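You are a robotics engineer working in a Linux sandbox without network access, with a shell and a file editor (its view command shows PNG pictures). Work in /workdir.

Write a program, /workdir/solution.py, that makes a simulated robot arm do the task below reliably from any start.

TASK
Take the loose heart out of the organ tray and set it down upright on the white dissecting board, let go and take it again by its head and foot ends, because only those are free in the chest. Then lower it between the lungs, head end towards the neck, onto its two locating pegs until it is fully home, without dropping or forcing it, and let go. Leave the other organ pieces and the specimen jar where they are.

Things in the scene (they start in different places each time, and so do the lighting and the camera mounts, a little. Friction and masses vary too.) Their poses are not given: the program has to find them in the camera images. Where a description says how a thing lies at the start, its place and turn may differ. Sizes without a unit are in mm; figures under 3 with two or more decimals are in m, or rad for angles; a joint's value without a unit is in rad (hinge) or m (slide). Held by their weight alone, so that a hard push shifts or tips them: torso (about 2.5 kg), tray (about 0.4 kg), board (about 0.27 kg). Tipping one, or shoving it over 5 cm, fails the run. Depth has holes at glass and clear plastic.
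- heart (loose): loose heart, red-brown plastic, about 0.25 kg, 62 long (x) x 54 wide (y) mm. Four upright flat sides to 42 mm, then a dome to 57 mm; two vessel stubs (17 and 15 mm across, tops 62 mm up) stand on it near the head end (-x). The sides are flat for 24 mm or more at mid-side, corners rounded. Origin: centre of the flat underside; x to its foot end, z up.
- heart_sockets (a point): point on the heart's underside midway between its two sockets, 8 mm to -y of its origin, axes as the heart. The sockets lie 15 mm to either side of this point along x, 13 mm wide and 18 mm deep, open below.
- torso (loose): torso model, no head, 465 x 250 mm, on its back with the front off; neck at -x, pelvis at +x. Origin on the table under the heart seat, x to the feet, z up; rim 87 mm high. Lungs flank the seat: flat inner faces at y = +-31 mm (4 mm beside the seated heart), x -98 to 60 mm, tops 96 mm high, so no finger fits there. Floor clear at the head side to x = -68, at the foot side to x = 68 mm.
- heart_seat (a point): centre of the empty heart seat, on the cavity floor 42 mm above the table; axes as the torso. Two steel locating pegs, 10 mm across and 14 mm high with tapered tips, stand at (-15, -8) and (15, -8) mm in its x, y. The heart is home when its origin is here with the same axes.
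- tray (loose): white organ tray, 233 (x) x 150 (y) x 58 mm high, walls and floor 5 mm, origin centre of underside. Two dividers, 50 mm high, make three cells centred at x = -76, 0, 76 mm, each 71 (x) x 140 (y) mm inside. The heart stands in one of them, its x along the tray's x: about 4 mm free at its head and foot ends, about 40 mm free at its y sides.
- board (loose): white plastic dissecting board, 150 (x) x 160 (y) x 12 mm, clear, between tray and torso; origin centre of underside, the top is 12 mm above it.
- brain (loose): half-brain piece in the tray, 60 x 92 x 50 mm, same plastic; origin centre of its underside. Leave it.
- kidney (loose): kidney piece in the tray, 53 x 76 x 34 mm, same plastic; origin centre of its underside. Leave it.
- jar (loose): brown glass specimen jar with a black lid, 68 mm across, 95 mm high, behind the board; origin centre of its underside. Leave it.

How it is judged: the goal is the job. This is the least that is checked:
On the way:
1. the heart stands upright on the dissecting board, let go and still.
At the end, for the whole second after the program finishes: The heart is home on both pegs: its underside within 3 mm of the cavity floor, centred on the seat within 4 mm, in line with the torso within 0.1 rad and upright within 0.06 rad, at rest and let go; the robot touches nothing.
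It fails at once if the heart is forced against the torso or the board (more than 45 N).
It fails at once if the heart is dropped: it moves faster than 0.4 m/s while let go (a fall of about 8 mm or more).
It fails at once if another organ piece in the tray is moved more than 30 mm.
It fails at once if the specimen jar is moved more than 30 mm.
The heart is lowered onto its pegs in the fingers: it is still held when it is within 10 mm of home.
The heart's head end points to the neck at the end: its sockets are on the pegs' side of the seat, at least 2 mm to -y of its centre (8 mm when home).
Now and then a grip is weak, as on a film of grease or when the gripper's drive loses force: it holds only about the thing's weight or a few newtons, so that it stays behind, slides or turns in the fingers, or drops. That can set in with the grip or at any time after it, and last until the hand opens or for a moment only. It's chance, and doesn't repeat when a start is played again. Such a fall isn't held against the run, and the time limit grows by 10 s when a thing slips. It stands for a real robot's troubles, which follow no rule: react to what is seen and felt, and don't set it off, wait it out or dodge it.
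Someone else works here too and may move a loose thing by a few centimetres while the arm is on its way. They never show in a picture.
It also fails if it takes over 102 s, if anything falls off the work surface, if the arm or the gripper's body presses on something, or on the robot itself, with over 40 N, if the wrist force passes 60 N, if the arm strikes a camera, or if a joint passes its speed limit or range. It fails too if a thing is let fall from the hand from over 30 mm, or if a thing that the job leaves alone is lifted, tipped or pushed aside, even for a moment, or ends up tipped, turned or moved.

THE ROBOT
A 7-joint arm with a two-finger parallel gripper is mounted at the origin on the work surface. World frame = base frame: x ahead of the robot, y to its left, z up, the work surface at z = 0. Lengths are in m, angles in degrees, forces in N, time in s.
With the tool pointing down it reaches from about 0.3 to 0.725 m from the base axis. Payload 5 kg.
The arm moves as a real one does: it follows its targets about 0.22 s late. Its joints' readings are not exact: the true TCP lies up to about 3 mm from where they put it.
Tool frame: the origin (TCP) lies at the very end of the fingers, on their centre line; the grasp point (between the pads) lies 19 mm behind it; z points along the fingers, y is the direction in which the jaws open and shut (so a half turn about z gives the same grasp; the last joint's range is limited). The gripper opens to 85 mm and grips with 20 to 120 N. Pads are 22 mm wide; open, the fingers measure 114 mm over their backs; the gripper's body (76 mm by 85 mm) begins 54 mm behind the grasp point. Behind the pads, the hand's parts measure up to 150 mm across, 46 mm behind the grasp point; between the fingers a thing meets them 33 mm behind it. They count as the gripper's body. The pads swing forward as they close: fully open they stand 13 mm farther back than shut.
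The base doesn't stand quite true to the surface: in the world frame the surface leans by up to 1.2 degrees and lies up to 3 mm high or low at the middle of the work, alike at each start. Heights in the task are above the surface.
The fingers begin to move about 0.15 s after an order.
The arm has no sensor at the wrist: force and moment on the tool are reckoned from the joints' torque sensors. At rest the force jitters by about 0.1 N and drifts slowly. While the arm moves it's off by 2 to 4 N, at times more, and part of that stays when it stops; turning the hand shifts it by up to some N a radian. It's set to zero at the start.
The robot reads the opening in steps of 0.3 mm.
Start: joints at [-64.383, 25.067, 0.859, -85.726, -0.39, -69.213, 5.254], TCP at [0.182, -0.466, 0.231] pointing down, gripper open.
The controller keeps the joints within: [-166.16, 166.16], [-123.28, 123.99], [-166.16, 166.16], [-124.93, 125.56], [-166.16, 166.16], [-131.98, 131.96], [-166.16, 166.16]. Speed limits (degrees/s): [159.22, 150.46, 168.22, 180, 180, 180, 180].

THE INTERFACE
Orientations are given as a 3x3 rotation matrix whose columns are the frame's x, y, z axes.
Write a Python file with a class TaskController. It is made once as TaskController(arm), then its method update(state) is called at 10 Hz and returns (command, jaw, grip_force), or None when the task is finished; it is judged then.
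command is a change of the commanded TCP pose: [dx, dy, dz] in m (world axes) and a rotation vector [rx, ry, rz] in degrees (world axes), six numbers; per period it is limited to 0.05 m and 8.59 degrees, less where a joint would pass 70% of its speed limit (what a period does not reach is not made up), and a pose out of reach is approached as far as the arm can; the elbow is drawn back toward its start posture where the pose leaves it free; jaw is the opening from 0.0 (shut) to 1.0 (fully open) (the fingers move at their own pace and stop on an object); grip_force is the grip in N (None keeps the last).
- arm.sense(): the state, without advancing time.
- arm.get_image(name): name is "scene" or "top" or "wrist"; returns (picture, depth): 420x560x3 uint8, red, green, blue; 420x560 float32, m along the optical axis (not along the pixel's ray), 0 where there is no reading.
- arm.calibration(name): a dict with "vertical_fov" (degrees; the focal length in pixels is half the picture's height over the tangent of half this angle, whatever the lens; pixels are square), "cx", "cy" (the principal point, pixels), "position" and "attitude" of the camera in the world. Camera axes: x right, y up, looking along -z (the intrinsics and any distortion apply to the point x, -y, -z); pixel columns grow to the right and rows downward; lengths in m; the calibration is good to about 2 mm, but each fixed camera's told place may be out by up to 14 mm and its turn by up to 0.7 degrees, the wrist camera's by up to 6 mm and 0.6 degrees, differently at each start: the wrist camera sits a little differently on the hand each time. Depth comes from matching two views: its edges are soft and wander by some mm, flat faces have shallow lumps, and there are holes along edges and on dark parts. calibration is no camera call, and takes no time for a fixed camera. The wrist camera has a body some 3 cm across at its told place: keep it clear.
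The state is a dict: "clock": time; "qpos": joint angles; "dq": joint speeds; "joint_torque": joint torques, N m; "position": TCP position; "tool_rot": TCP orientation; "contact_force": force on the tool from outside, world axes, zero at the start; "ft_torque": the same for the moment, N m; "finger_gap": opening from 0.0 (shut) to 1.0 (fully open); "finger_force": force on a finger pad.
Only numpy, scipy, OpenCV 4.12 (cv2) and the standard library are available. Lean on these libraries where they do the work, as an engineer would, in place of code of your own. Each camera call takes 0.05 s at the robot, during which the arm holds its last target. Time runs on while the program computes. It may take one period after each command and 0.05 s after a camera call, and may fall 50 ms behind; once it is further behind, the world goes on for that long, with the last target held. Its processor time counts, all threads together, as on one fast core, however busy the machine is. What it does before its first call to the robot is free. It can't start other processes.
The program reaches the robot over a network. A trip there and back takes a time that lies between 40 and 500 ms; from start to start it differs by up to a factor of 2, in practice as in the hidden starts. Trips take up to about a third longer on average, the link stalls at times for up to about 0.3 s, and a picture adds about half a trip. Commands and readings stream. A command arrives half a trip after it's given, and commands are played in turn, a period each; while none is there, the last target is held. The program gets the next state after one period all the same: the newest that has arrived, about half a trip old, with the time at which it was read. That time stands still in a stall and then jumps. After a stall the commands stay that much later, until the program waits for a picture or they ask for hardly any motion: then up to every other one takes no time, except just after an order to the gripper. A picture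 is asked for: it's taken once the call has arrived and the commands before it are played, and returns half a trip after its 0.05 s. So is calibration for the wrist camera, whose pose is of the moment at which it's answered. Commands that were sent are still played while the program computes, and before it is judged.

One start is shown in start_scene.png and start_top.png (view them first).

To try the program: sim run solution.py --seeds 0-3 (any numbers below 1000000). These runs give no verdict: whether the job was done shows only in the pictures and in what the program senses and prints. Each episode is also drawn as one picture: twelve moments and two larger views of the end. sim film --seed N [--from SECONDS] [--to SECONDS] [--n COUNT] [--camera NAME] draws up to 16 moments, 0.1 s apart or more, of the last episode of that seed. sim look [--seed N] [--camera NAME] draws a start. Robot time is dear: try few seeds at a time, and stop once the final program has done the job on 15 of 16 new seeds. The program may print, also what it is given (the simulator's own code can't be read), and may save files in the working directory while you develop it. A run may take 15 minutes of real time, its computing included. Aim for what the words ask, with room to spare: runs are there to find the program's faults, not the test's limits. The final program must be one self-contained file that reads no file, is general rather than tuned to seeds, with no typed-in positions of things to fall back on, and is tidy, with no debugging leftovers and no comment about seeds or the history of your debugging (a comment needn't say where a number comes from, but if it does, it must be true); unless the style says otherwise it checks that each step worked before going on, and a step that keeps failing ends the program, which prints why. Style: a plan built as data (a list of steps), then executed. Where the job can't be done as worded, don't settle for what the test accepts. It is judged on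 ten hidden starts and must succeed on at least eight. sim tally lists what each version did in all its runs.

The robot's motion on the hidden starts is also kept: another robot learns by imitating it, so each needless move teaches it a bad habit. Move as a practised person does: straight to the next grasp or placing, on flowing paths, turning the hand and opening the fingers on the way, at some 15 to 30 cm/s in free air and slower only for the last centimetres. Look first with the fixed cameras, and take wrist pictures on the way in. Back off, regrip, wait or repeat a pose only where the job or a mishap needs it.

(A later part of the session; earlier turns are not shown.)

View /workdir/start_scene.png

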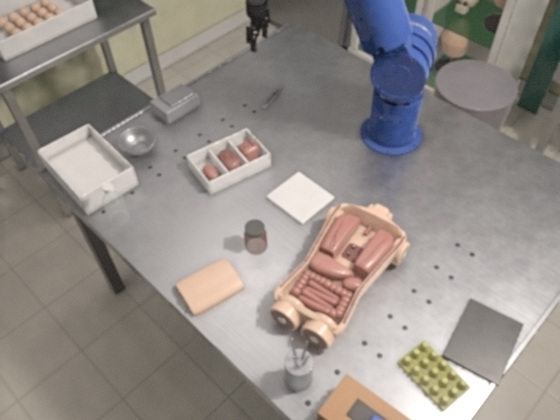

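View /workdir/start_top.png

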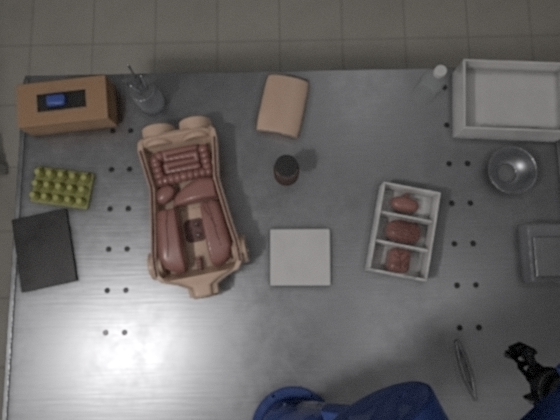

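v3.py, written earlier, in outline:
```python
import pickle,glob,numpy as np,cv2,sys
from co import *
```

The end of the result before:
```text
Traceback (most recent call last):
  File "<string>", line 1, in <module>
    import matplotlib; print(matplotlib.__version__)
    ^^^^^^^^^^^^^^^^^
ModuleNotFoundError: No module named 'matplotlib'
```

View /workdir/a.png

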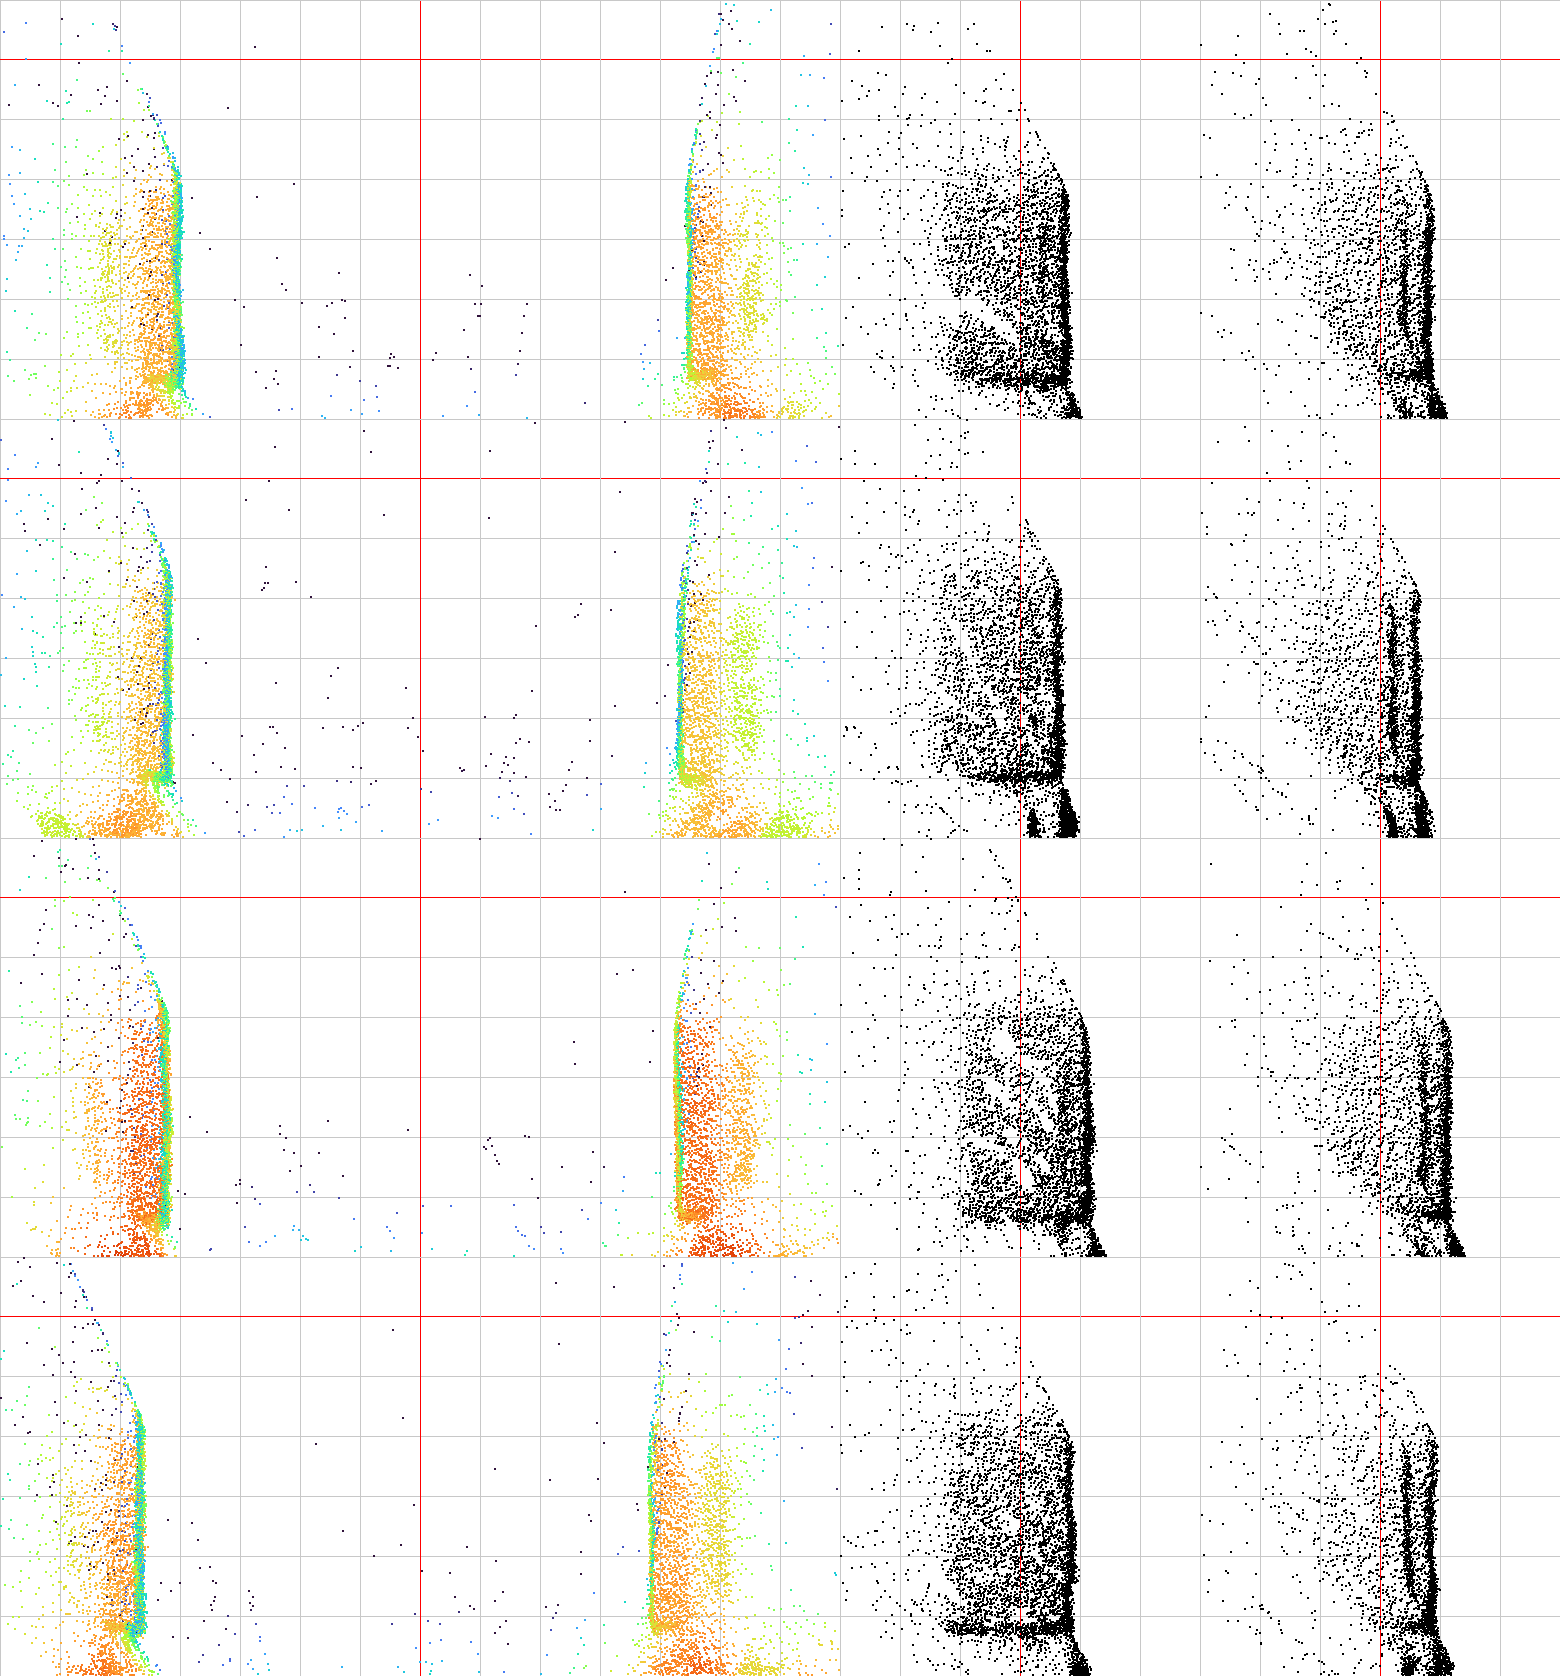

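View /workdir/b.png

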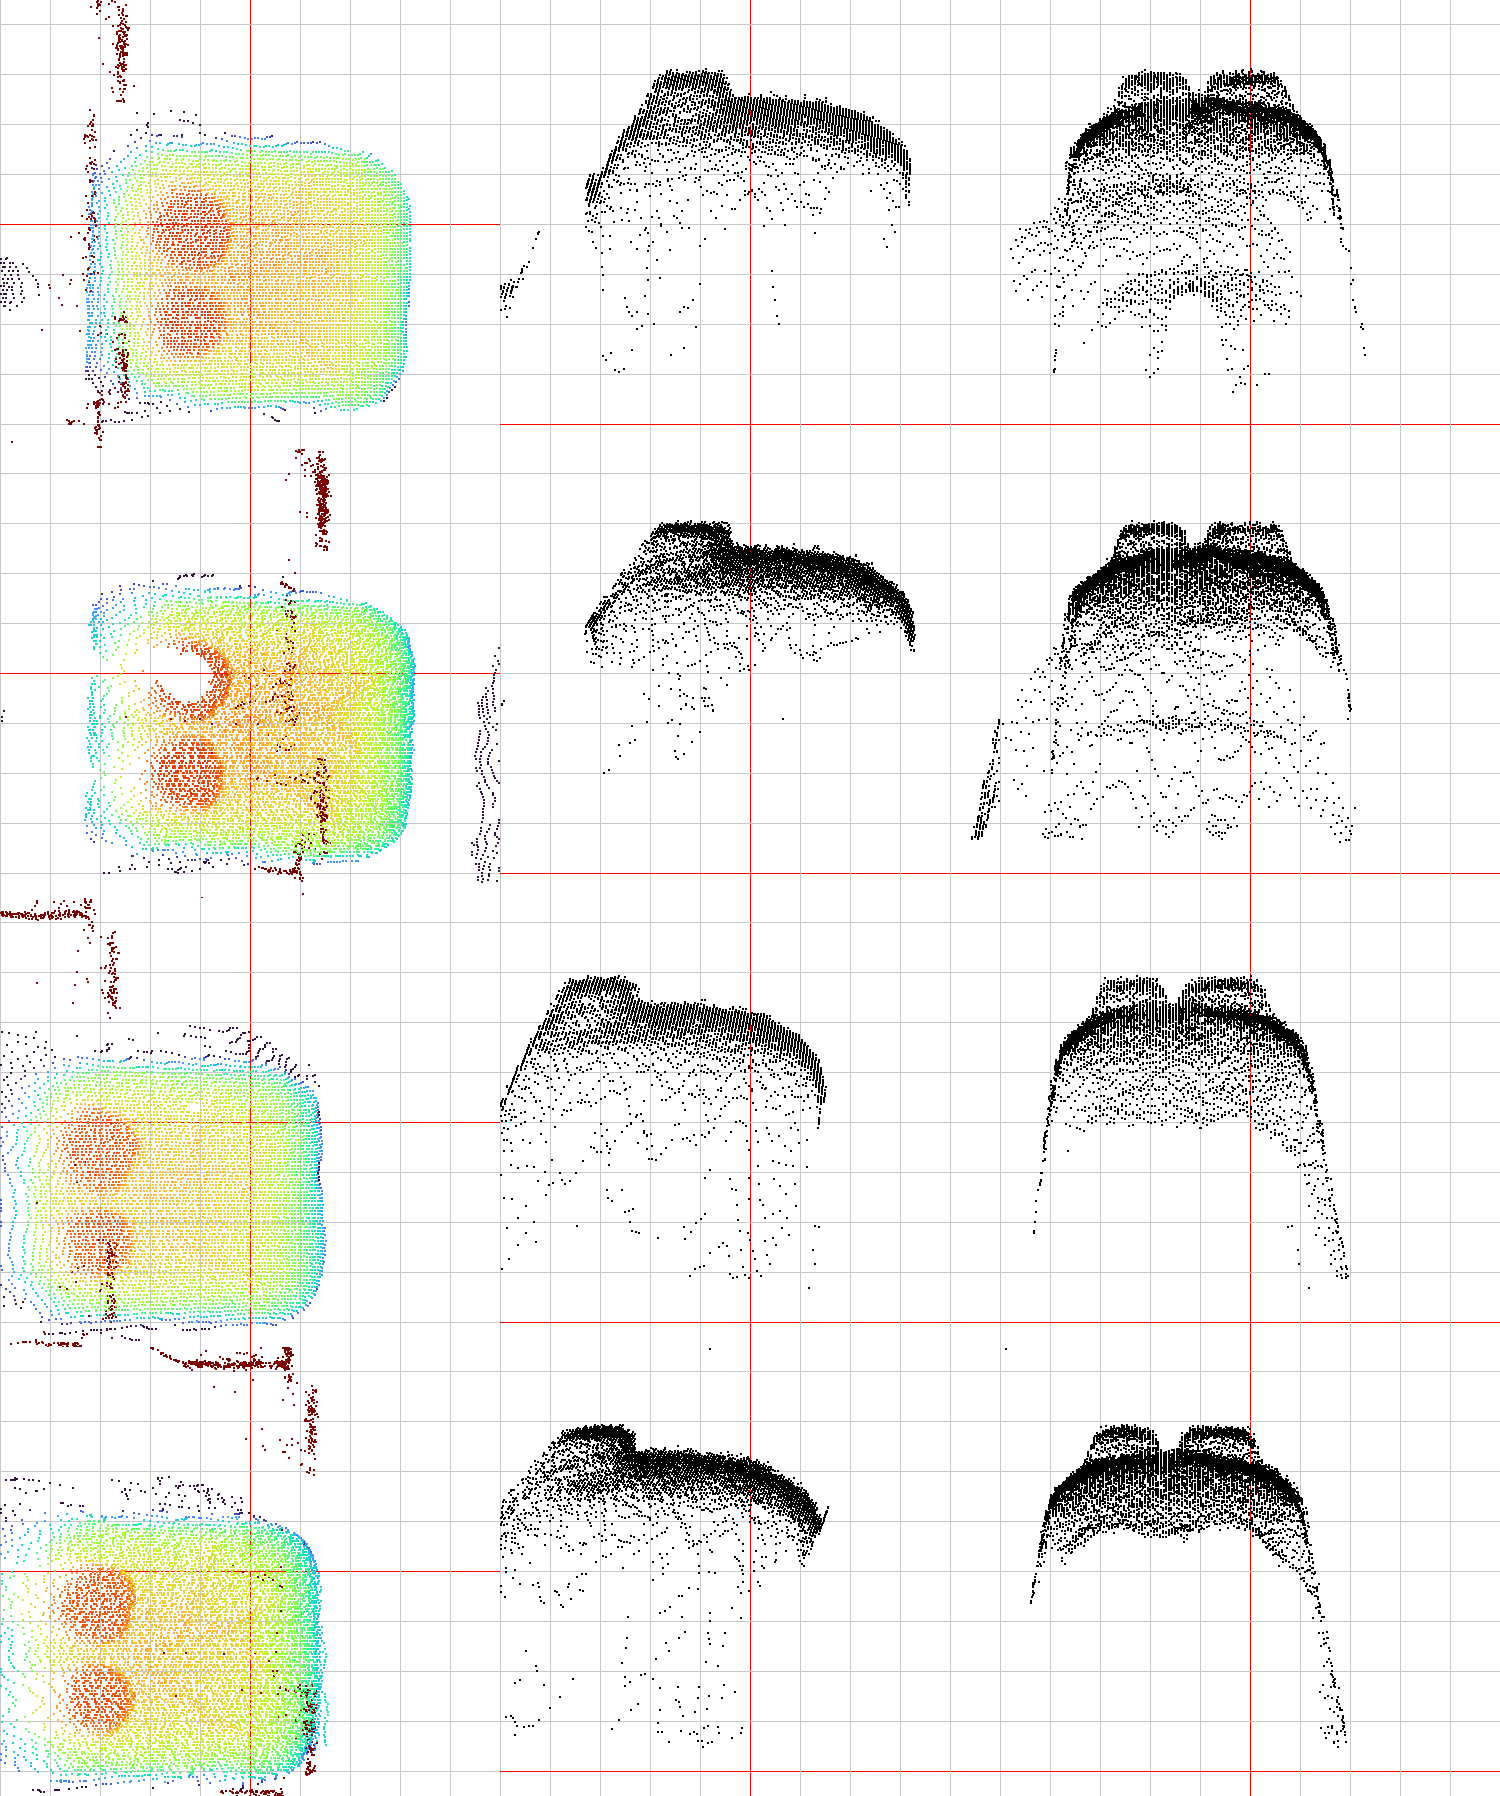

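```bash
cd /workdir; cat > p1.py <<'E'
"""Move the model heart from the organ tray, via the dissecting board, onto its pegs in the chest.

The top camera gives the rough layout. The wrist camera, calibrated against the finger pads,
measures each thing again on the way in. The job is the list PLAN; every step checks its own
outcome and names the step to go on from if that check fails.

Lengths are in m, angles in rad, forces in N; poses are 4x4 matrices in the world frame.
"""
from collections import Counter, deque, namedtuple

import cv2
import numpy as np
from scipy import ndimage
from scipy.spatial.transform import Rotation

# Things
HEART_SIZE = np.array([0.062, 0.054, 0.062])
HEART_CORNER, HEART_SIDES, HEART_DOME = 0.013, 0.042, 0.057
HEART_STUBS = ((-0.013, 0.009, 0.0085), (-0.013, -0.009, 0.0075))  # x, y, radius
TRAY_SIZE, TRAY_HEIGHT = (0.233, 0.150), 0.058
BOARD_SIZE, BOARD_HEIGHT = (0.160, 0.150), 0.012
SEAT_HEIGHT, LUNG_HEIGHT, PEG_HEIGHT = 0.042, 0.096, 0.014
PEGS = np.array([[-0.015, -0.008], [0.015, -0.008]])

# Hand
JAW_SPAN = 0.085
PAD_FRONT, PAD_HEEL = 0.011, -0.0505  # tool x and z of an open pad's faces towards the camera


class Mishap(Exception):
    """A step did not have the outcome it should have."""


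# ---------------------------------------------------------------- geometry

def pose(rotation, position):
    result = np.eye(4)
    result[:3, :3], result[:3, 3] = rotation, position
    return result


def shift(x, y, z):
    return pose(np.eye(3), (x, y, z))


def turn(axis, angle):
    return pose(Rotation.from_euler(axis, angle).as_matrix(), (0, 0, 0))


def to_local(frame, points):
    return (points - frame[:3, 3]) @ frame[:3, :3]


def yaw_of(frame):
    return np.arctan2(frame[1, 0], frame[0, 0])


def tilt_of(frame):
    """Angle between the frame's z axis and the vertical, whichever way up."""
    return np.arccos(min(1.0, abs(frame[2, 2])))


def wrap(angle, period=2 * np.pi):
    return (angle + period / 2) % period - period / 2


def rectangle(points):
    """Centre, (long, short) size and direction of the smallest rectangle round the points."""
    centre, size, angle = cv2.minAreaRect(np.ascontiguousarray(points[:, :2], np.float32))
    angle = np.radians(angle + (90 if size[0] < size[1] else 0))
    return np.array(centre), np.sort(size)[::-1], wrap(angle, np.pi)


def mode(values, width=0.0006):
    """The densest value among the samples."""
    edges = np.arange(values.min() - 3 * width, values.max() + 3 * width, width / 4)
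    density = ndimage.gaussian_filter1d(np.histogram(values, edges)[0].astype(float), 4)
    return edges[density.argmax()] + width / 8


class Plane:
    """A nearly level plane, fitted to the points that lie close to a first guess of their z."""

    def __init__(self, points, guess, bands=(0.006, 0.004, 0.003)):
        design = np.c_[points[:, :2], np.ones(len(points))]
        error = points[:, 2] - guess
        for band in bands:
            near = np.abs(error) < band
            if near.sum() < 30:
                raise Mishap("too little of the surface is in view")
            self.terms = np.linalg.lstsq(design[near], points[near, 2], rcond=None)[0]
            error = points[:, 2] - design @ self.terms

    def height(self, points):
        return points[..., 2] - points[..., :2] @ self.terms[:2] - self.terms[2]

    def upright(self, xy, height, yaw):
        """The pose that stands square to the plane, at this height above it."""
        lean = Rotation.from_rotvec([self.terms[1], -self.terms[0], 0]).as_matrix()
        return pose(lean, (*xy[:2], xy[:2] @ self.terms[:2] + self.terms[2] + height)) @ turn("z", yaw)


# ---------------------------------------------------------------- perception

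def camera_rays(calibration, shape=(420, 560)):
    focal = shape[0] / 2 / np.tan(np.radians(calibration["vertical_fov"]) / 2)
    row, column = np.indices(shape)
    return np.stack([(column - calibration["cx"]) / focal, (calibration["cy"] - row) / focal,
                     -np.ones(shape)], axis=-1).astype(np.float32)


class View:
    """A picture with the world point of each pixel."""

    def __init__(self, picture, depth, rays, camera):
        self.camera = camera
        self.depth = cv2.medianBlur(depth, 5)
        self.rays = cv2.transform(rays, camera[:3, :3])
        self.points = self.rays * self.depth[..., None] + camera[:3, 3].astype(np.float32)
        self.valid = self.depth > 0
        self.pixel = float(rays[0, 1, 0] - rays[0, 0, 0])
        colour = cv2.GaussianBlur(picture, (3, 3), 0).astype(np.float32) + 8
        self.redness = np.log(colour[..., 0] / colour[..., 1])
        self.red = self.valid & (self.redness > np.median(self.redness[::4, ::4].clip(max=0.1)) + 0.15)
        step = cv2.morphologyEx(self.depth, cv2.MORPH_GRADIENT, np.ones((3, 3)))
        self.smooth = self.valid & (step < 6 * self.pixel * self.depth)

    def patches(self, mask, least_area):
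        """The connected parts of a mask that cover at least this area."""
        count, labels = cv2.connectedComponents(mask.astype(np.uint8), connectivity=4)
        areas = np.bincount(labels[mask], (self.depth[mask] * self.pixel) ** 2, count)
        return [labels == label for label in np.flatnonzero(areas > least_area)]

    def on_plane(self, mask, frame):
        """Where the pixels' rays meet the frame's xy plane, in that frame."""
        eye = to_local(frame, self.camera[:3, 3])
        rays = self.rays[mask] @ frame[:3, :3]
        return (eye - rays * eye[2] / rays[:, 2:])[:, :2]


def morph(mask, operation, size):
    disc = cv2.getStructuringElement(cv2.MORPH_ELLIPSE, (size, size))
    return cv2.morphologyEx(mask.astype(np.uint8), operation, disc).astype(bool)


def thin_out(points, count):
    return points[np.linspace(0, len(points) - 1, min(count, len(points))).astype(int)].astype(float)


class HeartModel:
    """The heart's signed distance field, and the fitting of it to depth points."""

    CELL = 0.001
    CORNER = np.array([-0.0505, -0.0505, -0.0205])

    def __init__(self):
        x, y, z = self.CORNER[:, None, None, None] + self.CELL * np.indices((102, 102, 102))
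        rise = np.clip((z - HEART_SIDES) / (HEART_DOME - HEART_SIDES), 0, 1)
        scale = np.sqrt(1 - rise ** 2)
        core = HEART_SIZE[:2] / 2 - HEART_CORNER
        solid = np.hypot((abs(x) - core[0] * scale).clip(0),
                         (abs(y) - core[1] * scale).clip(0)) < HEART_CORNER * scale
        for stub_x, stub_y, radius in HEART_STUBS:
            solid |= (np.hypot(x - stub_x, y - stub_y) < radius) & (z < HEART_SIZE[2])
        solid &= z > 0
        cells = np.where(solid, 0.5 - ndimage.distance_transform_edt(solid),
                         ndimage.distance_transform_edt(~solid) - 0.5)
        field = ndimage.gaussian_filter(cells * self.CELL, 0.8)
        self.field = np.stack([field, *np.gradient(field, self.CELL)], axis=-1)

    def distance(self, local):
        """Distance to the surface and its gradient, for points in the heart's frame."""
        index = np.rint((local - self.CORNER) / self.CELL).astype(int).clip(0, len(self.field) - 1)
        sample = self.field[tuple(index.T)]
        offset = (local - self.CORNER - index * self.CELL).clip(-self.CELL, self.CELL)
        return sample[:, 0] + (sample[:, 1:] * offset).sum(axis=1), sample[:, 1:]

    def fit(self, points, frame, free=(0, 1, 2, 3, 4, 5)):
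        """Refine a pose along the free axes (x, y, z, then turns about them, in the heart's frame).

        Returns the pose and the share of the points that lie on the heart.
        """
        free, middle = list(free), np.array([0, 0, 0.03])
        damping = np.diag(np.array([1, 1, 1, 4e-4, 4e-4, 4e-4])[free]) * 5e-4 * len(points)
        for scale in np.geomspace(0.006, 0.001, 14):
            local = to_local(frame, points)
            error, normal = self.distance(local)
            jacobian = np.c_[normal, np.cross(local - middle, normal)][:, free]
            weighted = jacobian.T / (1 + (error / scale) ** 2) ** 1.5
            move = np.zeros(6)
            move[free] = np.linalg.solve(weighted @ jacobian + damping, weighted @ error)
            rotation = Rotation.from_rotvec(move[3:]).as_matrix()
            frame = frame @ pose(rotation, move[:3] + middle - rotation @ middle)
        return frame, np.mean(np.abs(self.distance(to_local(frame, points))[0]) < 0.0012)
E
cat > t1.py <<'E'
exec(open('p1.py').read())
import pickle,glob,time
t=time.time();M=HeartModel();print(time.time()-t)
data=[];ims=[]
for fn in sorted(glob.glob('d/e*.pkl')):
    log,pics=pickle.load(open(fn,'rb'))
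    for tag,im,dep,c,st in pics[:5]:
        rays=camera_rays(c);t=time.time()
        v=View(im,dep,rays,pose(c['attitude'],c['position']))
        m=morph(v.red&v.smooth,cv2.MORPH_ERODE,3)
        o=im[...,::-1].copy(); o[m,1]=200; ims.append(np.vstack([o,cv2.cvtColor((v.redness*400).clip(0,255).astype('u1'),cv2.COLOR_GRAY2BGR)]))
        if tag[0]!='h': continue
        for p in v.patches(m,.001):
            P=thin_out(v.points[p],400); c0,sz,a=rectangle(P); top=np.percentile(P[:,2],97)
            r=[M.fit(P,pose(np.eye(3),(*c0,top-.062))@turn('z',a+k*np.pi/2),(0,1,2,5)) for k in range(4)]
            F,s=max(r,key=lambda x:x[1]); print(tag,sz.round(3),[round(x[1],2) for x in r],(F[:3,3]*1e3).round(1),np.degrees(yaw_of(F)).round(1))
            if s>.8: data.append(to_local(M.fit(P,F)[0],v.points[p]))
        print(time.time()-t)
cv2.imwrite('b.png',cv2.resize(np.vstack([np.hstack(ims[:5]),np.hstack(ims[5:])]),None,fx=.65,fy=.65))
from v3 import sc
R=[]
for Q in data:
    e=M.distance(Q)[0];col=cv2.applyColorMap(np.clip(128+e/.002*128,0,255).astype('u1')[:,None],cv2.COLORMAP_TURBO)[:,0]
    R.append(sc(Q,0,1,(-.035,-.03),(.035,.03),5000,col))
cv2.imwrite('a.png',np.hstack(R))
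E
python3 t1.py
```

View /workdir/a.png

View /workdir/b.png

```text
8.894504070281982
h1 [0.08  0.035] [np.float64(0.54), np.float64(0.5), np.float64(0.57), np.float64(0.4)] [6.505e+02 3.751e+02 4.000e-01] -93.4
h1 [0.055 0.048] [np.float64(1.0), np.float64(0.7), np.float64(0.72), np.float64(0.68)] [570.7 383.5   7.5] -3.2
h1 [0.065 0.036] [np.float64(0.72), np.float64(0.5), np.float64(0.7), np.float64(0.34)] [490.4 384.5 -17.3] 88.4
0.4858403205871582
h2 [0.076 0.051] [np.float64(0.55), np.float64(0.37), np.float64(0.55), np.float64(0.36)] [6.500e+02 3.752e+02 2.000e-01] 81.3
h2 [0.05  0.049] [np.float64(1.0), np.float64(0.76), np.float64(0.76), np.float64(0.72)] [570.8 383.2   7.5] -3.5
h2 [0.066 0.03 ] [np.float64(0.77), np.float64(0.72), np.float64(0.74), np.float64(0.7)] [489.4 382.7 -17.1] -90.2
0.0744166374206543
h1 [0.056 0.047] [np.float64(0.99), np.float64(0.69), np.float64(0.71), np.float64(0.71)] [ 609.1 -364.6    6.1] -16.3
h1 [0.08  0.048] [np.float64(0.64), np.float64(0.46), np.float64(0.62), np.float64(0.54)] [ 537.4 -343.1   -3.1] 75.0
h1 [0.067 0.026] [np.float64(0.78), np.float64(0.7), np.float64(0.74), np.float64(0.7)] [ 458.1 -321.6  -20.3] 72.7
0.09208893775939941
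h2 [0.05  0.047] [np.float64(0.99), np.float64(0.74), np.float64(0.72), np.float64(0.74)] [ 608.  -365.8    6.2] -15.9
h2 [0.081 0.044] [np.float64(0.64), np.float64(0.47), np.float64(0.61), np.float64(0.52)] [ 535.5 -344.5   -2.6] 76.4
0.07488512992858887
```

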